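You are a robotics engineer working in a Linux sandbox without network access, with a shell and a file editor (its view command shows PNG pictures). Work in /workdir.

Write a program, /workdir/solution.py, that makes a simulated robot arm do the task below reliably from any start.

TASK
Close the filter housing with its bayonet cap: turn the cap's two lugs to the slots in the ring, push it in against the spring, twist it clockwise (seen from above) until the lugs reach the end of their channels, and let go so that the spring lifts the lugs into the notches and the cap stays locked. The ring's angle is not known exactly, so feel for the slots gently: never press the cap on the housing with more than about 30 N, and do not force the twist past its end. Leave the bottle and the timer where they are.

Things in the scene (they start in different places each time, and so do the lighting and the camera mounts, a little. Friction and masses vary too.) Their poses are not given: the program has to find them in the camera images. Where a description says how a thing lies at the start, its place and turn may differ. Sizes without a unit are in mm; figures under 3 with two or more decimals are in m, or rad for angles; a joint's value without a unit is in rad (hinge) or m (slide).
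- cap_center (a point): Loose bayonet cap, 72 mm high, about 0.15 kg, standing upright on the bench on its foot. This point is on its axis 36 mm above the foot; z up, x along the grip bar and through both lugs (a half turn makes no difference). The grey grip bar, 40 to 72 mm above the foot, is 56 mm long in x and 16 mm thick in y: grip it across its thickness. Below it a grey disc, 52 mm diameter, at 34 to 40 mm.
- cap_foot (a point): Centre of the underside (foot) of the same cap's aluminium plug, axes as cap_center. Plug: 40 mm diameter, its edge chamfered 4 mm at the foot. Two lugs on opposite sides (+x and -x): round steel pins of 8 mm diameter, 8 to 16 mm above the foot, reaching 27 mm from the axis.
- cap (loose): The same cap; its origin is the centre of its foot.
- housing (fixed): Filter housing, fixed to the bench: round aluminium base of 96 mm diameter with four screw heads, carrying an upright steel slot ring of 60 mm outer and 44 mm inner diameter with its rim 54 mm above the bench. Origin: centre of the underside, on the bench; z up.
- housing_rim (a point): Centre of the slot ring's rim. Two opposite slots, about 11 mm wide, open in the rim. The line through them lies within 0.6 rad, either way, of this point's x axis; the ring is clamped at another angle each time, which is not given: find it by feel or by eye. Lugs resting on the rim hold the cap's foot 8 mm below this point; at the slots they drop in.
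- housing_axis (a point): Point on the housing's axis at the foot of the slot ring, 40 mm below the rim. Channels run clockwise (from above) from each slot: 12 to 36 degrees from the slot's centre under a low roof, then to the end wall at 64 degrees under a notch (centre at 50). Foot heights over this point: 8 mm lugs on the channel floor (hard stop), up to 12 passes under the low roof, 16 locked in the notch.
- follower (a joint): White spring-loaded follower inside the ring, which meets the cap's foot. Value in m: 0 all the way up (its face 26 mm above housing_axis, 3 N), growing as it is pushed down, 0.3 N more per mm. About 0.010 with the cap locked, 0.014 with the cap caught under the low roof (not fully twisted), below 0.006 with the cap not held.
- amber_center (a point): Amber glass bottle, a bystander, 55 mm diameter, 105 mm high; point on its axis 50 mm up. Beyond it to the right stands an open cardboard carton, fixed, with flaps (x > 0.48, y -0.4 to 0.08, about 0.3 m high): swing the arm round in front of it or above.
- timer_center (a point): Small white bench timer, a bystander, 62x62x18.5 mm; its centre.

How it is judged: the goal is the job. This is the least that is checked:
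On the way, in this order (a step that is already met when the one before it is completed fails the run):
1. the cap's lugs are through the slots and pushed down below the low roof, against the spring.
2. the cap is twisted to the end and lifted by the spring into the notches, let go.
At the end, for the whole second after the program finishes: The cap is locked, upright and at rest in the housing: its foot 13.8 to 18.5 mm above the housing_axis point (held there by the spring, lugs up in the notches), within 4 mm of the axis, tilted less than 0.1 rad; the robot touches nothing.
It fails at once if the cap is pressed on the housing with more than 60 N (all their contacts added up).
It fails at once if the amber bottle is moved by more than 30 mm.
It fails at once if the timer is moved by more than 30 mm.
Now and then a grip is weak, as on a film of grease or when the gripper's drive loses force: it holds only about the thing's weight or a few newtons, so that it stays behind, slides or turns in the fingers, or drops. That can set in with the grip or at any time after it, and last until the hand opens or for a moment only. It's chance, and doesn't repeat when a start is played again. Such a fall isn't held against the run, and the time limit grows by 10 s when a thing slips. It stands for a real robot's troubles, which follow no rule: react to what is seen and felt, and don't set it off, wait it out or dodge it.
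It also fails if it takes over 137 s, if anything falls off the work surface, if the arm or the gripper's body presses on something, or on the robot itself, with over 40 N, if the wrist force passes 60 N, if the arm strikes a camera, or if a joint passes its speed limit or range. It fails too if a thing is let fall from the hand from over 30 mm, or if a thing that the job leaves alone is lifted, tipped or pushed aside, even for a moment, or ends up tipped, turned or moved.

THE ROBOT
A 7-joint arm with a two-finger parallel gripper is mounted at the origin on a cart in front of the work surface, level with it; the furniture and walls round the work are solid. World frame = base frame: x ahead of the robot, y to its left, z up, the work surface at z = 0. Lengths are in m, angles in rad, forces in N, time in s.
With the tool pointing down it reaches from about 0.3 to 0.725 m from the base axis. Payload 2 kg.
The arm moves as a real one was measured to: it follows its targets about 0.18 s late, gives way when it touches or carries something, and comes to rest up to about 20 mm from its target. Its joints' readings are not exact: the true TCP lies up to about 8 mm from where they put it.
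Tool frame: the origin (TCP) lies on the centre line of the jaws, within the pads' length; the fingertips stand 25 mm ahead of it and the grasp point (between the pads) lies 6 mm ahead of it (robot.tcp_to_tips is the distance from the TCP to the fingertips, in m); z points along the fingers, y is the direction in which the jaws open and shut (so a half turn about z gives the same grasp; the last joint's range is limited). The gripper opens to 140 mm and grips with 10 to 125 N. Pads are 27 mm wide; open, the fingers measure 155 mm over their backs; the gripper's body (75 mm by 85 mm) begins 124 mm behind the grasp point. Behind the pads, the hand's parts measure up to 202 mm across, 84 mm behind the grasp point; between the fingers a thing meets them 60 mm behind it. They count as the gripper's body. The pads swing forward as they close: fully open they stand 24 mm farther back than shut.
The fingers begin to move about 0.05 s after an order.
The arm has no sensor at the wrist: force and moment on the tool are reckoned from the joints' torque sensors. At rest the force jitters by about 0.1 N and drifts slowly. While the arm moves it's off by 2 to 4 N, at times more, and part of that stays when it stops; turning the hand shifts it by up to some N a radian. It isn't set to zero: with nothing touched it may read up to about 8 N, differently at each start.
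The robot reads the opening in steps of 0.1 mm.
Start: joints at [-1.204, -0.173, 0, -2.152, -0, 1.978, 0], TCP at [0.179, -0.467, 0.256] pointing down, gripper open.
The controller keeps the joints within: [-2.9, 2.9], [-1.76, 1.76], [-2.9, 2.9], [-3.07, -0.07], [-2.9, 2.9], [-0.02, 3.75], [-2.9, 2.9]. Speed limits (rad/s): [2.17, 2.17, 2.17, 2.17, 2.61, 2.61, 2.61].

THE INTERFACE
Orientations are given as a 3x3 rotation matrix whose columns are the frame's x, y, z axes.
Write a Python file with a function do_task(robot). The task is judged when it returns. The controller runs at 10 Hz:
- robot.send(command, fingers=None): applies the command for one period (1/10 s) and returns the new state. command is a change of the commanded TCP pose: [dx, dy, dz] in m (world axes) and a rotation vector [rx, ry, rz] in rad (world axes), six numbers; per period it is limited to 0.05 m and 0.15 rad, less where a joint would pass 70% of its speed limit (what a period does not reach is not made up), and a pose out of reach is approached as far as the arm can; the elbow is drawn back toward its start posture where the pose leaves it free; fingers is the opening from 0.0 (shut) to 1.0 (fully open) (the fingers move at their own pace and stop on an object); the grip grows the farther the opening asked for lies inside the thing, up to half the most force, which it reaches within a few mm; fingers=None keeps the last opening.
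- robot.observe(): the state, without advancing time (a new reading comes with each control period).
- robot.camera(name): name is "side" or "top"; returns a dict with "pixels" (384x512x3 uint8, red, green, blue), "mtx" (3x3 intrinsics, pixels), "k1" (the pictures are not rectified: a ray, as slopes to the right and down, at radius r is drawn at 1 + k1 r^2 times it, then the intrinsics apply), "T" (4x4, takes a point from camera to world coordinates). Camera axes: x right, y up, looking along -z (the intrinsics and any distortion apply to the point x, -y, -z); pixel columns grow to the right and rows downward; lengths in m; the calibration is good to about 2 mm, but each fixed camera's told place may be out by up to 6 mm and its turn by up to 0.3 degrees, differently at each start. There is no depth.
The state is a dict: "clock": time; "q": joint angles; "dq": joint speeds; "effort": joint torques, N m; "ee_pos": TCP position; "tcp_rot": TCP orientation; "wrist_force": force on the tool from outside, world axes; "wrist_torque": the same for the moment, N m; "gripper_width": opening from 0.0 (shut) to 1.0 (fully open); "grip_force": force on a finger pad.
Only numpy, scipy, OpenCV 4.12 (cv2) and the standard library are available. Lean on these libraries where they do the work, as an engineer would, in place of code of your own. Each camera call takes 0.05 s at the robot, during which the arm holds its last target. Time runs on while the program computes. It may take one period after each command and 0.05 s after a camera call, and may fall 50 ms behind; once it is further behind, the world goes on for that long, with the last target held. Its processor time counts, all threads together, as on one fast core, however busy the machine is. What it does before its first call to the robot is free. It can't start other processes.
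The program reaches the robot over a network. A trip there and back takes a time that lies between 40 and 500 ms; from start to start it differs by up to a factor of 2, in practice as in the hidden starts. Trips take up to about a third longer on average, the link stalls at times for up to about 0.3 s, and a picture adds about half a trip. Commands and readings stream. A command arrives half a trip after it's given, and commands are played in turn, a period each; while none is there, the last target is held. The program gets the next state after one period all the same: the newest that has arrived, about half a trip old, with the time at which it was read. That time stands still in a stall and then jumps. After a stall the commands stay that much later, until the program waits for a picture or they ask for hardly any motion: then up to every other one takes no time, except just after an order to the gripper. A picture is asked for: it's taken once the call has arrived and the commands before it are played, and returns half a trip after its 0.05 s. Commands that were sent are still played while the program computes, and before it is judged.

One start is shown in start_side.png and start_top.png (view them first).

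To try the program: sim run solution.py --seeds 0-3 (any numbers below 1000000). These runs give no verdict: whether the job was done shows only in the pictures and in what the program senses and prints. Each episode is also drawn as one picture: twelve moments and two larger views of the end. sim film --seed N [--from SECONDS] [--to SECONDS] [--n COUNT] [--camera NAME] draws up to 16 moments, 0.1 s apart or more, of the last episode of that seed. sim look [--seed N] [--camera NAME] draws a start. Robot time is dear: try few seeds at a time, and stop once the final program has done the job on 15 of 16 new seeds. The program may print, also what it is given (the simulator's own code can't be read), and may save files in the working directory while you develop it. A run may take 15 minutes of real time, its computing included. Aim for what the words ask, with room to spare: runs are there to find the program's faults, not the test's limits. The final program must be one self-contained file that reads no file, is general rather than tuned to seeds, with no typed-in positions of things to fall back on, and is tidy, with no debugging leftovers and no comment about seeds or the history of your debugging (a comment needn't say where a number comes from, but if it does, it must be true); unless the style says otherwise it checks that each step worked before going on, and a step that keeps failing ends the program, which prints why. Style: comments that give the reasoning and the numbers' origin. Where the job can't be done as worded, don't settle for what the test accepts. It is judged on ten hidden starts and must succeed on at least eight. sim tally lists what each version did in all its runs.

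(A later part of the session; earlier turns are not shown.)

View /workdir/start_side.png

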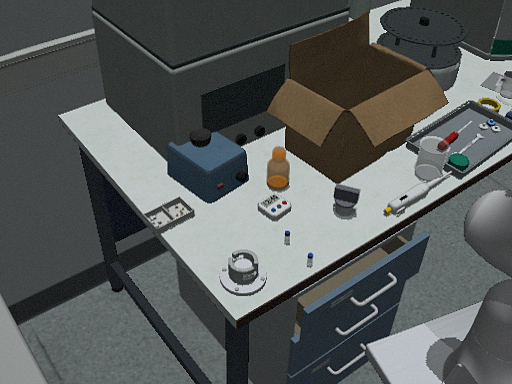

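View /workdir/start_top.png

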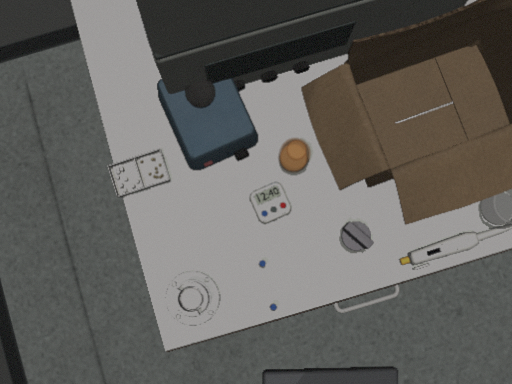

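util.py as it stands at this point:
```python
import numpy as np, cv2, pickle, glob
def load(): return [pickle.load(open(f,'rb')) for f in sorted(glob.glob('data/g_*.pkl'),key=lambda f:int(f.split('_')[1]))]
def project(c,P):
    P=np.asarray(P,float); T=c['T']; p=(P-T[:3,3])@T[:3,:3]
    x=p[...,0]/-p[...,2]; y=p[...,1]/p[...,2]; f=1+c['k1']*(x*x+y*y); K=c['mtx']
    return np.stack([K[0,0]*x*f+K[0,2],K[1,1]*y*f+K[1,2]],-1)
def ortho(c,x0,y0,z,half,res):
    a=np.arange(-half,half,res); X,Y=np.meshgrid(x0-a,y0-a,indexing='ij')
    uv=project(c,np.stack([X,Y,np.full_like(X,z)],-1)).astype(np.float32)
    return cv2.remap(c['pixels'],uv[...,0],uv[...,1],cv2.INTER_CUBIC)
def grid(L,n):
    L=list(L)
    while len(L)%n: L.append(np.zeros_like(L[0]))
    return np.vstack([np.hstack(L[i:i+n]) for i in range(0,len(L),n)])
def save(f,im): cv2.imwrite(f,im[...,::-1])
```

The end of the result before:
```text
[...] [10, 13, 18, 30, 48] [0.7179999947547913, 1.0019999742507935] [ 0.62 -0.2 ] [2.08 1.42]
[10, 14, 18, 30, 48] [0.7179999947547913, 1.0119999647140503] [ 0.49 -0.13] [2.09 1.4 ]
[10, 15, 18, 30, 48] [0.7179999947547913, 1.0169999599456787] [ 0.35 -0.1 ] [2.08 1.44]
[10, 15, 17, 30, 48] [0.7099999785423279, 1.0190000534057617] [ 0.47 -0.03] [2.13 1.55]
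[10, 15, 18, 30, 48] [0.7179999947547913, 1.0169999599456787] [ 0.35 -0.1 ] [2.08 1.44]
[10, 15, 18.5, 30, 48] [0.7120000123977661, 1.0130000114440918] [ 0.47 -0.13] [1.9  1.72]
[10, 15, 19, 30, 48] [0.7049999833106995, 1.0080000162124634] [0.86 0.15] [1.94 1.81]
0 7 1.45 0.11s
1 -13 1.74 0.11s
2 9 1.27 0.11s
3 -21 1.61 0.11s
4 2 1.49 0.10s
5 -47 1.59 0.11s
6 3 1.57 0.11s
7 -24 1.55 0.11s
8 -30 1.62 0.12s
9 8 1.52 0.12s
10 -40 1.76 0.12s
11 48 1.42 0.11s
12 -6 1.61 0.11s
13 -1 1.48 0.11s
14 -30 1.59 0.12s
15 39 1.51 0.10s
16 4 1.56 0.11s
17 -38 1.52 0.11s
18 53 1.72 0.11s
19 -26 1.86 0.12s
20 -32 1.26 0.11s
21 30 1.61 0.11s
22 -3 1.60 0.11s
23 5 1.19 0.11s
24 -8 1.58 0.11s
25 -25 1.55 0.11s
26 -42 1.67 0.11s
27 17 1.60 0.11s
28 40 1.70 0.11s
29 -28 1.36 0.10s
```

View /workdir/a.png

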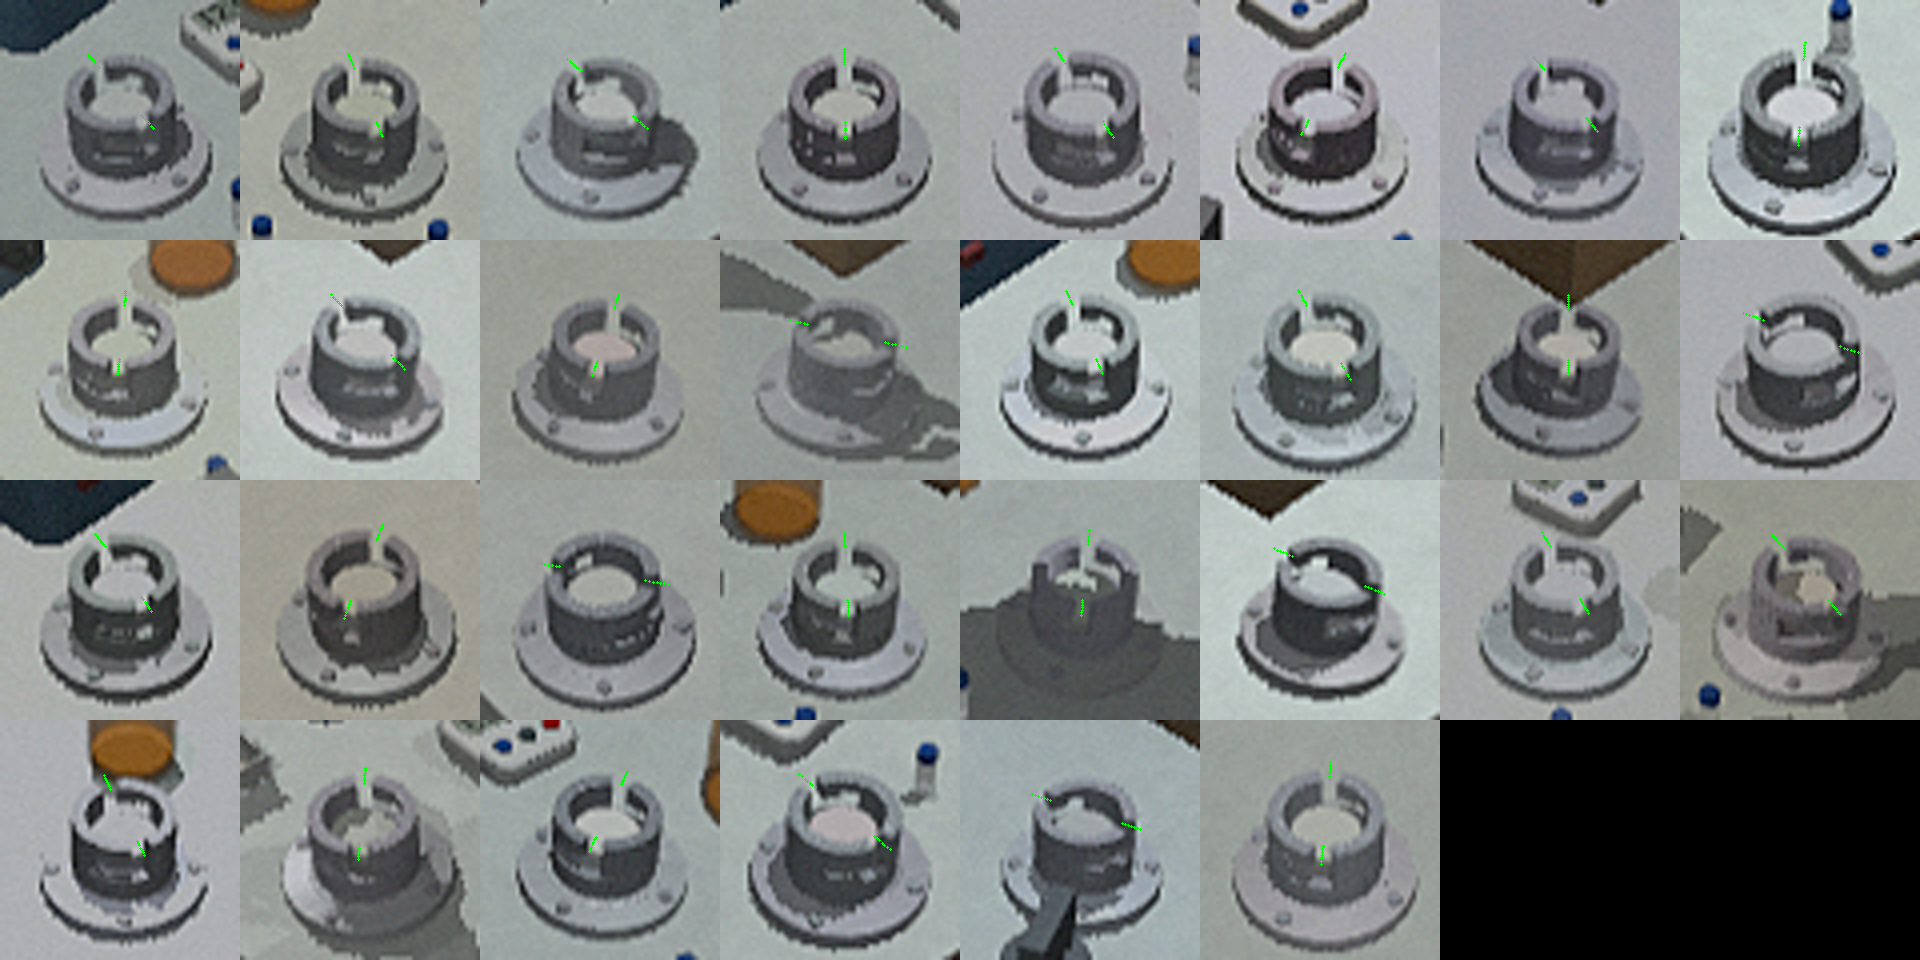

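```bash
cd /workdir; python3 - <<'E'
from util import *
from scipy.optimize import least_squares
d=load()[3]
for n,t,s in (('lflap far',(304,76),(267,108)),('lflap near',(342,178),(317,140)),('fflap',(407,211),(365,143)),('corner',(390,160),(345,106))):
    r=least_squares(lambda P:np.r_[project(d['top'],P)-t,project(d['side'],P)-s],[.5,0,.1]);print(n,r.x.round(3),r.fun.round())
E
cp vis.py probe.py; cat >> probe.py <<'E'
import pickle
DOWN=np.diag([1.,-1,-1])
def do_task(robot):
    log=[];pics=[]
    s=robot.observe();st={'p':s['ee_pos'].copy(),'R':s['tcp_rot'].copy(),'s':s}
    R=pickle.load(open('fits.pkl','rb'))[1]
    cap=(R[1][0][1]+R[1][1][1])/2;cy=R[1][0][2];H=(R[0][0][1]+R[0][1][1])/2
    def step(p,Rm,f=None,tag=''):
        s=robot.send(np.r_[p-st['p'],Rotation.from_matrix(Rm@st['R'].T).as_rotvec()],f);st.update(p=p,R=Rm,s=s);log.append((tag,p,Rm,s))
    def move(p,yaw,T,f=None,tag='',hold=12,lin=False):
        p0,R0=st['p'],st['R'];rv=Rotation.from_matrix(rot_z(yaw)@DOWN@R0.T).as_rotvec();n=int(T*10)
        for i in range(1,n+1):
            u=i/n;u=u if lin else u*u*(3-2*u);step(p0+u*(p-p0),Rotation.from_rotvec(rv*u).as_matrix()@R0,f,tag)
        for i in range(hold): step(st['p'],st['R'],None,tag+'_h')
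    def pic(): pics.append((robot.camera('side'),robot.camera('top'),robot.observe()))
    move(np.array([.37,0,.25]),0,2.5,.4,'swing',0)
    a=cap+[0,0,.125]
    move(a,cy,2.5,None,'above',20);pic()
    for k in range(3):
        move(a+np.eye(3)[k]*.015,cy,1.5,None,'ramp%d'%k,8,True);move(a,cy,1.5,None,'back%d'%k,8,True)
    move(a,cy-.3,1.5,None,'yaw',8,True);move(a,cy,1.5,None,'yawb',8,True)
    off=a-st['s']['ee_pos']
    b=cap+[0,0,.085];move(b+off,cy,1.2,None,'down');off+=b-st['s']['ee_pos']
    b=cap+[0,0,.073];move(b+off,cy,.6,None,'down');pic()
    move(b+off,cy,.1,0.,'close',15);pic()
    move(b+off+[0,0,.08],cy,1.5,None,'lift');pic()
    move(H+off+[0,0,.145],-13*DEG,2,None,'carry');pic()
    move(H+off+[0,0,.145],-65*DEG,2,None,'turn');pic()
    pickle.dump((log,pics),open('probe.pkl','wb'))
E
sim run probe.py --seeds 1
cat > pl.py <<'E'
import pickle,sys,numpy as np
from scipy.spatial.transform import Rotation
np.set_printoptions(precision=1,suppress=True,linewidth=200,sign=' ',floatmode='fixed')
def show(log,every=2,tags=None,t0=0,t1=999):
  for i,(t,p,R,s) in enumerate(log):
    if i%every==0 and (not tags or any(k in t for k in tags)) and t0<=s['clock']<=t1:
        print('%-9s%5.1f'%(t[:9],s['clock']),s['ee_pos']*1e3,'e',(p-s['ee_pos'])*1e3,'y%.1f'%np.degrees(np.arctan2(s['tcp_rot'][1,0],s['tcp_rot'][0,0])),np.degrees(Rotation.from_matrix(R@s['tcp_rot'].T).as_rotvec()),'F',s['wrist_force'],'Tz%.2f w%.1f g%.0f'%(s['wrist_torque'][2],s['gripper_width']*140,s['grip_force']))
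E
python3 -c "
from pl import *
from util import *
log,pics=pickle.load(open('probe.pkl','rb'));show(log,3)
L=[]
for k in (0,1):
  for p in pics:
    u=project(p[k],p[2]['ee_pos']).astype(int);L.append(cv2.resize(p[k]['pixels'][u[1]-60:u[1]+60,u[0]-60:u[0]+60],None,fx=4,fy=4,interpolation=cv2.INTER_CUBIC))
save('a.png',grid(L[:9],3))"
```

View /workdir/a.png

```text
lflap far [0.727 0.118 0.15 ] [-0. -0.  0.  0.]
lflap near [0.558 0.061 0.155] [-1. -1.  2.  0.]
fflap [ 0.504 -0.041  0.158] [-3. -2.  5. -0.]
corner [ 0.579 -0.009  0.219] [-0. -0.  0.  0.]
seed 1: ran (50.13 s)
  peaks (forces smoothed over 0.04 s; joint_speed as a share of its limit): {'wrist_N': 5.41, 'joint_speed': 0.26}
seed 1 drawn, picture: /workdir/pics/film_31_1.png
1 run
swing      0.0 [ 178.8 -465.5  254.8] e [ 0.9  2.2 -0.0] y-69.0 [-0.0 -0.0  0.3] F [-0.3 -3.2 -0.8] Tz-0.05 w140.0 g0
swing      0.2 [ 178.8 -465.5  254.8] e [13.1 31.9 -0.3] y-69.0 [-0.0 -0.0  4.7] F [-0.4 -3.3 -0.9] Tz-0.04 w140.0 g0
swing      0.5 [ 179.4 -464.5  254.0] e [36.0 88.1 -0.1] y-68.9 [-0.1 -0.1 13.1] F [-0.6 -3.1 -0.6] Tz-0.03 w86.4 g0
swing      0.8 [ 190.4 -449.0  249.4] e [  55.7  147.4    3.7] y-66.5 [-0.6 -0.6 21.8] F [-1.6 -2.9 -2.8] Tz-0.17 w56.0 g0
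swing      1.1 [ 211.2 -405.2  250.6] e [  68.9  186.5    1.7] y-59.7 [-0.1 -1.0 27.3] F [ 0.1 -4.3 -0.5] Tz-0.06 w56.0 g0
swing      1.4 [ 246.7 -328.4  250.5] e [  66.8  190.9    0.9] y-48.3 [-0.0 -0.8 27.9] F [ 1.5 -3.4 -0.3] Tz-0.01 w56.0 g0
swing      1.6 [ 276.3 -256.9  250.8] e [ 66.0 189.3  -0.1] y-38.3 [ 0.0 -0.8 28.3] F [ 1.0 -1.1 -0.7] Tz0.01 w56.0 g0
swing      2.0 [ 311.9 -164.4  250.0] e [  50.5  145.9    0.2] y-25.1 [ 0.3 -0.5 22.3] F [ 1.8  1.3 -0.3] Tz0.17 w56.0 g0
swing      2.3 [340.3 -83.4 247.8] e [ 29.7  83.4   2.2] y-13.2 [ 0.5 -0.3 13.2] F [ 1.2  2.1 -0.9] Tz0.13 w56.0 g0
above      2.6 [350.2 -32.4 246.4] e [24.9 44.4 -1.4] y-5.3 [ 0.9 -0.4  7.1] F [ 1.9  2.4 -1.6] Tz0.18 w56.0 g0
above      2.9 [360.1  -4.0 247.0] e [ 28.4  48.1 -15.2] y-0.5 [ 0.8 -0.0  7.4] F [ 0.1  2.6 -1.1] Tz0.17 w56.0 g0
above      3.2 [ 365.7    8.2  243.2] e [ 42.2  81.6 -30.1] y1.3 [-0.0  0.0 12.6] F [ 1.4  1.3  0.1] Tz0.15 w56.0 g0
above      3.5 [ 374.5   31.0  234.9] e [ 55.7 111.8 -43.6] y4.9 [-0.4  0.2 17.2] F [ 1.0  2.2  0.4] Tz0.20 w56.0 g0
above      3.8 [ 393.9   77.9  216.0] e [ 59.0 119.0 -47.0] y12.4 [-0.7  0.2 18.1] F [ 0.8  4.1 -1.8] Tz0.37 w56.0 g0
above      4.1 [ 413.6  125.3  196.5] e [ 60.0 120.4 -47.6] y19.7 [-0.5  0.2 18.3] F [ 1.0  4.6 -3.0] Tz0.38 w56.0 g0
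above      4.4 [ 436.8  180.8  173.6] e [ 52.4 102.1 -40.0] y28.3 [-0.2  0.2 15.5] F [ 0.1  3.0 -1.1] Tz0.23 w56.0 g0
above      4.7 [ 457.6  230.5  152.7] e [ 39.8  71.9 -27.1] y35.6 [-0.1 -0.0 11.2] F [-0.4  3.7 -1.2] Tz0.29 w56.0 g0
above_h    5.0 [ 473.3  271.7  135.7] e [ 24.7  32.1 -10.7] y41.1 [-0.1 -0.3  5.9] F [-0.0  2.8 -0.5] Tz0.20 w56.0 g0
above_h    5.3 [ 484.3  297.3  124.6] e [ 13.7   6.5   0.4] y44.8 [-0.3 -0.6  2.2] F [-0.4  5.0 -0.3] Tz0.35 w56.0 g0
above_h    5.6 [ 489.1  302.2  121.7] e [ 8.9  1.6  3.3] y45.7 [-0.3 -0.6  1.3] F [-1.2  3.8  0.5] Tz0.31 w56.0 g0
above_h    5.9 [ 490.8  301.0  121.7] e [ 7.2  2.8  3.3] y45.8 [ 0.0 -0.4  1.2] F [-2.1  4.2  0.4] Tz0.40 w56.0 g0
above_h    6.2 [ 491.6  300.1  121.3] e [ 6.4  3.7  3.7] y45.9 [ 0.3 -0.2  1.1] F [-2.7  4.5 -0.1] Tz0.45 w56.0 g0
above_h    6.5 [ 492.4  299.2  121.1] e [ 5.6  4.6  3.9] y46.0 [ 0.5 -0.1  1.0] F [-2.8  5.0 -0.4] Tz0.48 w56.0 g0
above_h    6.8 [ 493.1  298.4  120.8] e [ 4.9  5.4  4.2] y46.1 [ 0.8  0.0  0.9] F [-2.0  5.4  0.1] Tz0.48 w56.0 g0
ramp0      8.5 [ 493.6  297.9  120.5] e [ 7.4  5.9  4.5] y46.2 [ 0.9  0.1  0.8] F [-1.2  5.3  0.5] Tz0.43 w56.0 g0
ramp0      8.8 [ 493.7  297.9  120.6] e [ 10.3   5.9   4.4] y46.2 [ 0.9  0.1  0.8] F [-1.3  5.8  0.4] Tz0.46 w56.0 g0
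ramp0      9.1 [ 496.0  297.5  121.9] e [ 11.0   6.3   3.1] y46.2 [ 0.8  0.2  0.8] F [-1.4  4.3 -0.1] Tz0.36 w56.0 g0
ramp0      9.3 [ 497.9  297.4  122.7] e [ 12.1   6.4   2.3] y46.2 [ 0.7  0.4  0.8] F [-1.4  5.4  0.1] Tz0.44 w56.0 g0
ramp0      9.7 [ 502.1  297.6  122.4] e [ 10.9   6.2   2.6] y46.2 [ 0.7  0.5  0.8] F [-0.8  5.4  0.8] Tz0.43 w56.0 g0
ramp0_h   10.0 [ 505.1  298.0  122.2] e [ 7.9  5.8  2.8] y46.2 [ 0.6  0.5  0.8] F [-2.4  4.5 -0.5] Tz0.42 w56.0 g0
ramp0_h   10.3 [ 508.1  298.2  122.2] e [ 4.9  5.6  2.8] y46.2 [ 0.5  0.6  0.8] F [-0.7  3.8 -0.4] Tz0.31 w56.0 g0
back0     10.6 [ 509.5  298.5  121.9] e [ 2.5  5.3  3.1] y46.2 [ 0.5  0.6  0.8] F [-0.3  4.3  0.0] Tz0.32 w56.0 g0
back0     10.9 [ 509.5  298.7  121.9] e [-0.5  5.1  3.1] y46.2 [ 0.5  0.6  0.8] F [-0.0  4.1  0.0] Tz0.30 w56.0 g0
back0     11.2 [ 509.4  298.8  121.9] e [-3.4  5.0  3.1] y46.2 [ 0.5  0.6  0.8] F [-0.0  3.8  0.2] Tz0.27 w56.0 g0
back0     11.5 [ 508.5  300.2  121.8] e [-5.5  3.6  3.2] y46.2 [ 0.5  0.6  0.8] F [ 1.0  3.2  0.1] Tz0.18 w56.0 g0
back0     11.8 [ 507.7  301.6  121.8] e [-7.7  2.2  3.2] y46.3 [ 0.5  0.6  0.7] F [ 0.5  2.8 -1.1] Tz0.19 w56.0 g0
back0_h   12.1 [ 507.0  302.8  121.8] e [-9.0  1.0  3.2] y46.4 [ 0.5  0.6  0.6] F [ 0.9  2.0 -0.4] Tz0.11 w56.0 g0
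back0_h   12.4 [ 505.5  303.9  121.1] e [-7.5 -0.1  3.9] y46.5 [ 0.5  0.5  0.5] F [ 0.5  2.3  0.2] Tz0.15 w56.0 g0
back0_h   12.6 [ 503.7  304.1  119.9] e [-5.7 -0.3  5.1] y46.5 [ 0.6  0.4  0.5] F [-0.2  4.2  1.4] Tz0.32 w56.0 g0
ramp1     13.0 [ 503.3  304.1  119.6] e [-5.3  1.7  5.4] y46.5 [ 0.6  0.3  0.5] F [-0.4  3.9  1.5] Tz0.31 w56.0 g0
ramp1     13.3 [ 503.3  304.0  119.5] e [-5.3  4.8  5.5] y46.5 [ 0.6  0.3  0.5] F [-0.5  4.2  1.7] Tz0.33 w56.0 g0
ramp1     13.6 [ 502.9  304.7  119.5] e [-4.9  7.1  5.5] y46.5 [ 0.6  0.3  0.5] F [ 0.1  3.8  1.2] Tz0.29 w56.0 g0
ramp1     13.9 [ 501.5  307.1  119.5] e [-3.5  7.7  5.5] y46.8 [ 0.6  0.3  0.2] F [-0.1  4.9 -1.0] Tz0.37 w56.0 g0
ramp1     14.2 [ 500.1  309.3  119.5] e [-2.1  8.5  5.5] y47.0 [ 0.5  0.3  0.0] F [ 0.5  5.2 -0.6] Tz0.35 w56.0 g0
ramp1_h   14.5 [ 498.8  311.4  119.5] e [-0.8  7.4  5.5] y47.1 [ 0.5  0.3 -0.1] F [-0.7  4.9 -1.4] Tz0.38 w56.0 g0
ramp1_h   14.8 [ 497.6  313.3  119.5] e [ 0.4  5.5  5.5] y47.3 [ 0.5  0.3 -0.3] F [-0.1  4.8 -1.1] Tz0.35 w56.0 g0
ramp1_h   15.1 [ 496.7  314.7  119.5] e [ 1.3  4.1  5.5] y47.5 [ 0.5  0.3 -0.5] F [-0.7  4.7 -0.9] Tz0.36 w56.0 g0
back1     15.4 [ 496.9  314.4  119.5] e [ 1.1  1.4  5.5] y47.4 [ 0.5  0.3 -0.4] F [-0.6  4.9 -1.3] Tz0.38 w56.0 g0
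back1     15.7 [ 496.8  314.5  119.5] e [ 1.2 -1.7  5.5] y47.4 [ 0.5  0.3 -0.4] F [-0.8  4.8 -1.4] Tz0.38 w56.0 g0
back1     16.0 [ 497.8  313.0  119.5] e [ 0.2 -3.2  5.5] y47.2 [ 0.5  0.3 -0.2] F [-2.2  4.8 -1.1] Tz0.44 w56.0 g0
back1     16.3 [ 499.1  310.9  119.5] e [-1.1 -4.1  5.5] y47.0 [ 0.6  0.3 -0.0] F [-2.4  5.1 -0.9] Tz0.45 w56.0 g0
back1     16.5 [ 499.9  309.5  119.5] e [-1.9 -5.7  5.5] y46.9 [ 0.6  0.3  0.1] F [-2.4  5.1 -0.6] Tz0.45 w56.0 g0
back1_h   16.8 [ 501.1  307.6  119.5] e [-3.1 -3.8  5.5] y46.7 [ 0.6  0.3  0.3] F [-2.9  4.8 -0.2] Tz0.47 w56.0 g0
back1_h   17.2 [ 502.5  305.3  119.4] e [-4.5 -1.5  5.6] y46.4 [ 0.7  0.4  0.6] F [-2.6  6.0  0.0] Tz0.53 w56.0 g0
ramp2     17.5 [ 502.8  304.8  119.5] e [-4.8 -1.0  6.5] y46.4 [ 0.7  0.4  0.6] F [-2.1  5.4 -0.1] Tz0.49 w56.0 g0
ramp2     17.8 [ 502.8  304.8  119.4] e [-4.8 -1.0  9.6] y46.4 [ 0.7  0.4  0.6] F [-2.3  5.5 -0.3] Tz0.50 w56.0 g0
ramp2     18.1 [ 502.8  304.8  119.4] e [-4.8 -1.0 12.6] y46.4 [ 0.7  0.4  0.6] F [-2.1  5.7 -0.2] Tz0.50 w56.0 g0
ramp2     18.4 [ 503.1  304.9  120.4] e [-5.1 -1.1 14.6] y46.4 [ 0.6  0.5  0.6] F [-2.1  5.1 -0.0] Tz0.46 w56.0 g0
ramp2     18.7 [ 504.1  305.5  123.5] e [-6.1 -1.7 14.5] y46.4 [ 0.5  0.7  0.6] F [-1.3  4.1 -0.9] Tz0.34 w56.0 g0
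ramp2_h   19.0 [ 504.1  305.5  126.1] e [-6.1 -1.7 13.9] y46.4 [ 0.4  0.8  0.6] F [-0.6  2.6 -1.0] Tz0.21 w56.0 g0
ramp2_h   19.3 [ 503.6  305.1  128.9] e [-5.6 -1.3 11.1] y46.4 [ 0.4  0.8  0.6] F [ 0.1  2.8 -1.5] Tz0.19 w56.0 g0
ramp2_h   19.6 [ 503.2  304.8  131.6] e [-5.2 -1.0  8.4] y46.4 [ 0.4  0.8  0.6] F [ 0.2  2.4 -1.5] Tz0.17 w56.0 g0
back2     19.8 [ 503.1  304.8  131.8] e [-5.1 -1.0  6.2] y46.4 [ 0.4  0.8  0.7] F [-0.2  2.5 -1.7] Tz0.18 w56.0 g0
back2     20.2 [ 503.1  304.8  131.8] e [-5.1 -1.0  3.2] y46.4 [ 0.4  0.8  0.7] F [-0.3  2.4 -1.5] Tz0.18 w56.0 g0
back2     20.5 [ 503.1  304.8  131.8] e [-5.1 -1.0  0.2] y46.4 [ 0.4  0.8  0.7] F [-0.3  2.4 -1.7] Tz0.17 w56.0 g0
back2     20.8 [ 503.1  304.7  131.8] e [-5.1 -0.9 -2.8] y46.4 [ 0.4  0.8  0.7] F [-0.2  2.1 -1.6] Tz0.17 w56.0 g0
back2     21.1 [ 501.7  303.9  130.3] e [-3.7 -0.1 -4.3] y46.3 [ 0.5  0.7  0.7] F [ 0.1  2.0 -1.2] Tz0.15 w56.0 g0
back2_h   21.4 [ 499.9  302.8  128.5] e [-1.9  1.0 -3.5] y46.3 [ 0.7  0.5  0.6] F [ 0.7  3.2 -0.6] Tz0.19 w56.0 g0
back2_h   21.7 [ 498.5  301.9  126.8] e [-0.5  1.9 -1.8] y46.4 [ 0.8  0.3  0.6] F [ 0.4  3.6  0.2] Tz0.24 w56.0 g0
back2_h   22.0 [ 497.6  301.4  124.7] e [ 0.4  2.4  0.3] y46.3 [ 0.9  0.1  0.6] F [-0.2  4.1 -0.4] Tz0.29 w56.0 g0
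yaw       22.3 [ 497.6  301.4  124.7] e [ 0.4  2.4  0.3] y46.3 [ 0.9  0.1 -2.8] F [-0.1  4.0 -0.3] Tz0.31 w56.0 g0
yaw       22.6 [ 497.5  301.4  124.7] e [ 0.5  2.4  0.3] y46.3 [ 0.9  0.0 -6.2] F [-0.2  4.2 -0.1] Tz0.31 w56.0 g0
yaw       22.9 [ 498.0  300.6  124.7] e [ 0.0  3.2  0.3] y45.4 [ 0.6 -0.1 -8.7] F [ 0.7  5.3  0.3] Tz0.36 w56.0 g0
yaw       23.2 [ 498.3  300.0  124.7] e [-0.3  3.8  0.3] y42.2 [ 0.6 -0.1 -9.0] F [ 1.0  5.5  0.2] Tz0.38 w56.0 g0
yaw       23.4 [ 498.3  300.0  124.7] e [-0.3  3.8  0.3] y39.6 [ 0.6 -0.1 -9.8] F [ 1.0  5.2 -0.2] Tz0.36 w56.0 g0
yaw_h     23.8 [ 498.3  300.0  124.7] e [-0.3  3.8  0.3] y35.4 [ 0.6 -0.1 -5.5] F [ 1.6  4.5 -0.2] Tz0.31 w56.0 g0
yaw_h     24.1 [ 498.3  300.0  124.7] e [-0.3  3.8  0.3] y32.1 [ 0.6 -0.1 -2.3] F [ 0.6  4.0 -1.7] Tz0.30 w56.0 g0
yawb      24.4 [ 498.3  300.0  124.7] e [-0.3  3.8  0.3] y31.2 [ 0.6 -0.1 -0.2] F [ 0.1  4.7 -0.9] Tz0.37 w56.0 g0
yawb      24.7 [ 498.3  300.0  124.7] e [-0.3  3.8  0.3] y31.1 [ 0.7 -0.0  3.3] F [ 0.1  4.6 -0.9] Tz0.37 w56.0 g0
yawb      25.0 [ 498.3  300.0  124.7] e [-0.3  3.8  0.3] y31.1 [ 0.7 -0.0  6.7] F [ 0.3  4.5 -0.8] Tz0.37 w56.0 g0
yawb      25.3 [ 498.1  300.5  124.7] e [-0.1  3.3  0.3] y32.7 [ 0.7 -0.0  8.6] F [ 0.7  5.4  0.2] Tz0.41 w56.0 g0
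yawb      25.6 [ 498.1  300.5  124.6] e [-0.1  3.3  0.4] y35.8 [ 0.7 -0.0  8.9] F [ 0.8  5.2 -0.7] Tz0.38 w56.0 g0
yawb_h    25.9 [ 497.8  301.0  124.7] e [ 0.2  2.8  0.3] y39.5 [ 0.6 -0.0  7.5] F [ 0.7  5.9 -1.0] Tz0.43 w56.0 g0
yawb_h    26.2 [ 497.4  301.6  124.7] e [ 0.6  2.2  0.3] y42.9 [ 0.6 -0.1  4.1] F [ 0.4  5.1 -1.9] Tz0.37 w56.0 g0
yawb_h    26.5 [ 497.1  302.0  124.7] e [ 0.9  1.8  0.3] y45.7 [ 0.6 -0.1  1.3] F [ 0.4  3.6 -2.0] Tz0.22 w56.0 g0
down      26.8 [ 497.1  302.0  124.6] e [ 1.0  1.9 -2.6] y46.0 [ 0.6 -0.1  1.0] F [ 0.4  3.5 -1.6] Tz0.23 w56.0 g0
down      27.1 [ 497.1  302.0  124.6] e [  1.2   2.4 -14.6] y46.0 [ 0.6 -0.1  1.0] F [ 0.4  3.4 -1.8] Tz0.22 w56.0 g0
down      27.4 [ 496.9  301.9  124.3] e [  1.7   3.2 -28.6] y46.0 [ 0.6 -0.1  1.0] F [ 0.5  3.9 -1.8] Tz0.27 w56.0 g0
down      27.7 [ 496.7  301.8  116.7] e [  2.2   3.7 -30.5] y46.0 [ 0.7 -0.2  1.0] F [ 0.3  4.4  0.4] Tz0.31 w56.0 g0
down_h    28.0 [ 497.1  302.2  101.4] e [  1.8   3.4 -16.0] y46.0 [ 0.7 -0.2  1.0] F [ 0.6  4.7  0.5] Tz0.32 w56.0 g0
down_h    28.3 [ 497.5  302.5   88.8] e [ 1.4  3.0 -3.4] y46.0 [ 0.7 -0.3  1.0] F [ 1.6  4.5 -1.4] Tz0.27 w56.0 g0
down_h    28.6 [ 497.7  302.7   84.5] e [ 1.2  2.9  0.8] y46.0 [ 0.7 -0.3  1.0] F [ 0.8  3.2 -0.5] Tz0.18 w56.0 g0
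down_h    28.9 [ 497.8  302.7   84.6] e [ 1.1  2.8  0.8] y46.0 [ 0.7 -0.3  1.0] F [ 0.8  3.4 -0.9] Tz0.21 w56.0 g0
down      29.2 [ 497.8  302.7   84.6] e [ 1.2  3.1 -2.2] y46.0 [ 0.7 -0.3  1.0] F [ 0.9  3.3 -0.9] Tz0.19 w56.0 g0
down      29.5 [ 497.8  302.7   84.6] e [ 1.3  3.9 -9.9] y46.0 [ 0.7 -0.3  1.0] F [ 0.9  3.3 -0.9] Tz0.21 w56.0 g0
down_h    29.8 [ 498.0  302.8   84.2] e [  1.2   3.8 -10.4] y46.0 [ 0.7 -0.3  1.0] F [ 0.1  3.3 -1.0] Tz0.22 w56.0 g0
down_h    30.1 [ 498.2  303.0   76.4] e [ 1.0  3.7 -2.6] y46.0 [ 0.7 -0.2  1.0] F [-1.5  3.7  0.1] Tz0.30 w56.0 g0
down_h    30.4 [ 498.2  303.1   73.0] e [ 0.9  3.6  0.8] y46.0 [ 0.7 -0.3  1.0] F [-0.5  5.7 -0.9] Tz0.43 w56.0 g0
down_h    30.7 [ 498.2  303.1   73.0] e [ 0.9  3.6  0.8] y46.0 [ 0.7 -0.3  1.0] F [-0.4  5.9 -1.0] Tz0.44 w56.0 g0
close_h   32.5 [ 498.3  303.1   73.0] e [ 0.9  3.6  0.8] y46.0 [ 0.7 -0.3  1.0] F [-0.5  5.8 -0.8] Tz0.45 w56.0 g0
close_h   32.8 [ 498.3  303.1   73.0] e [ 0.9  3.6  0.8] y46.0 [ 0.7 -0.3  1.0] F [-0.7  5.9 -0.9] Tz0.44 w56.0 g0
close_h   33.0 [ 498.5  303.7   73.4] e [ 0.7  2.9  0.4] y46.1 [ 0.6 -0.2  0.9] F [-1.1  5.5 -2.0] Tz0.43 w13.4 g63
close_h   33.4 [ 498.4  303.7   73.3] e [ 0.7  2.9  0.5] y46.1 [ 0.6 -0.2  0.9] F [-1.7  4.9  0.0] Tz0.42 w13.4 g63
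close_h   33.6 [ 498.4  303.8   73.3] e [ 0.7  2.9  0.5] y46.1 [ 0.6 -0.2  0.9] F [-1.8  4.9 -0.0] Tz0.44 w13.4 g63
lift      35.3 [ 498.4  303.8   73.3] e [ 0.7  2.9  1.5] y46.1 [ 0.6 -0.2  0.9] F [-1.6  4.5 -1.0] Tz0.41 w13.7 g55
lift      35.6 [ 498.4  303.8   73.3] e [  0.7   2.9  14.6] y46.1 [ 0.6 -0.2  0.9] F [-1.6  4.6 -0.9] Tz0.41 w13.7 g55
lift      35.9 [ 498.4  303.7   73.3] e [  0.7   2.9  36.5] y46.1 [ 0.6 -0.2  0.9] F [-1.7  4.7 -0.9] Tz0.42 w13.7 g55
lift      36.3 [ 499.2  304.3   75.5] e [-0.1  2.4 57.6] y46.1 [ 0.5 -0.0  0.9] F [-2.2  5.2 -2.8] Tz0.46 w13.7 g55
lift      36.6 [ 500.6  305.0   96.4] e [-1.5  1.7 53.5] y46.1 [ 0.3  0.4  0.9] F [ 0.7  4.4 -4.7] Tz0.29 w13.7 g55
lift_h    36.9 [ 500.5  304.8  118.3] e [-1.4  1.9 35.5] y46.0 [ 0.3  0.4  1.0] F [-0.9  3.1 -2.7] Tz0.25 w13.7 g55
lift_h    37.2 [ 500.8  304.8  135.9] e [-1.7  1.8 17.9] y46.0 [ 0.3  0.5  1.0] F [-0.3  4.2 -3.7] Tz0.31 w13.7 g55
lift_h    37.5 [ 500.9  304.8  142.3] e [-1.8  1.8 11.5] y46.0 [ 0.2  0.5  1.0] F [ 0.5  4.6 -4.1] Tz0.30 w13.7 g55
lift_h    37.8 [ 500.7  304.7  142.3] e [-1.6  1.9 11.5] y46.0 [ 0.3  0.5  1.0] F [ 0.7  4.6 -4.2] Tz0.31 w13.7 g55
carry     39.4 [ 500.7  304.7  142.3] e [-1.7  0.8 11.4] y46.0 [ 0.3  0.5  0.5] F [ 0.7  4.8 -4.2] Tz0.31 w13.7 g55
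carry     39.8 [ 500.7  304.7  142.3] e [ -3.0 -14.2  10.7] y46.0 [ 0.3  0.5 -5.3] F [ 0.6  4.8 -4.2] Tz0.31 w13.7 g55
carry     40.1 [ 500.7  304.7  142.3] e [ -5.2 -41.7   9.3] y46.0 [  0.3   0.4 -15.9] F [ 0.5  4.8 -4.1] Tz0.31 w13.7 g55
carry     40.4 [ 504.0  297.7  142.4] e [-11.3 -68.6   7.4] y43.7 [  0.5   0.3 -26.7] F [-1.2  6.4 -2.9] Tz0.52 w13.7 g55
carry     40.7 [ 503.8  273.0  141.7] e [-14.0 -77.7   6.4] y34.7 [  0.8  -0.2 -30.8] F [ 0.5  4.9 -1.9] Tz0.39 w13.7 g55
carry     41.0 [ 498.4  236.6  141.5] e [-10.9 -68.8   5.2] y21.8 [  1.1  -1.0 -28.6] F [ 2.7  2.8 -2.5] Tz0.20 w13.7 g55
carry     41.3 [ 494.6  202.7  140.2] e [ -8.3 -50.0   5.6] y8.9 [  1.0  -1.1 -21.5] F [ 1.4  5.1 -1.1] Tz0.44 w13.7 g55
carry_h   41.6 [ 491.0  173.2  138.7] e [ -4.8 -21.6   7.1] y-2.6 [  0.9  -1.1 -10.4] F [ 2.0  3.5 -1.7] Tz0.36 w13.7 g55
carry_h   41.9 [ 488.3  155.4  137.9] e [-2.1 -3.8  7.9] y-9.6 [ 0.8 -1.1 -3.4] F [ 1.8  0.6 -2.9] Tz0.13 w13.7 g55
carry_h   42.1 [ 487.2  150.4  137.7] e [-1.0  1.2  8.0] y-11.7 [ 0.8 -1.1 -1.3] F [ 2.3  2.7 -2.0] Tz0.31 w13.7 g55
carry_h   42.4 [ 487.3  150.1  137.7] e [-1.1  1.5  8.1] y-11.8 [ 0.8 -1.1 -1.2] F [ 2.3  3.0 -1.9] Tz0.30 w13.7 g55
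turn      44.2 [ 487.4  149.9  137.7] e [-1.2  1.7  8.1] y-11.8 [ 0.8 -1.1 -2.6] F [ 2.0  2.7 -2.5] Tz0.27 w13.7 g55
turn      44.5 [ 487.4  150.0  137.7] e [-1.2  1.6  8.1] y-11.8 [ 0.7 -1.2 -9.3] F [ 2.0  2.8 -2.6] Tz0.28 w13.7 g55
turn      44.8 [ 487.4  149.9  137.7] e [-1.2  1.7  8.1] y-13.2 [  0.6  -1.2 -18.1] F [ 2.2  2.0 -3.3] Tz0.23 w13.7 g55
turn      45.1 [ 487.3  150.1  137.7] e [-1.1  1.5  8.1] y-19.2 [  0.6  -1.2 -23.7] F [ 1.5  0.3 -2.2] Tz0.08 w13.7 g55
turn      45.4 [ 487.3  150.4  137.7] e [-1.0  1.2  8.1] y-28.6 [  0.6  -1.3 -25.2] F [ 3.6  1.2 -2.3] Tz0.30 w13.7 g55
turn      45.7 [ 487.2  150.6  137.7] e [-1.0  1.0  8.1] y-40.0 [  0.6  -1.2 -21.9] F [ 1.7 -2.8 -2.7] Tz-0.01 w13.7 g55
turn      46.0 [ 487.2  150.6  137.7] e [-1.0  1.0  8.1] y-51.2 [  0.7  -1.2 -13.8] F [-0.6 -1.3 -2.9] Tz-0.10 w13.7 g55
turn_h    46.3 [ 487.2  150.5  137.7] e [-1.0  1.1  8.1] y-59.6 [ 0.8 -1.1 -5.4] F [ 0.3 -2.1 -1.3] Tz-0.03 w13.7 g55
turn_h    46.6 [ 487.3  150.4  137.7] e [-1.0  1.2  8.1] y-63.4 [ 0.8 -1.1 -1.6] F [ 0.1 -3.1 -2.3] Tz-0.02 w13.7 g55
turn_h    46.9 [ 487.3  150.2  137.7] e [-1.1  1.4  8.1] y-63.8 [ 0.8 -1.1 -1.2] F [ 0.8 -2.2 -2.0] Tz0.04 w13.7 g55
turn_h    47.2 [ 487.3  150.2  137.7] e [-1.1  1.4  8.1] y-63.8 [ 0.8 -1.1 -1.2] F [ 0.8 -2.4 -2.0] Tz0.03 w13.7 g55
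```

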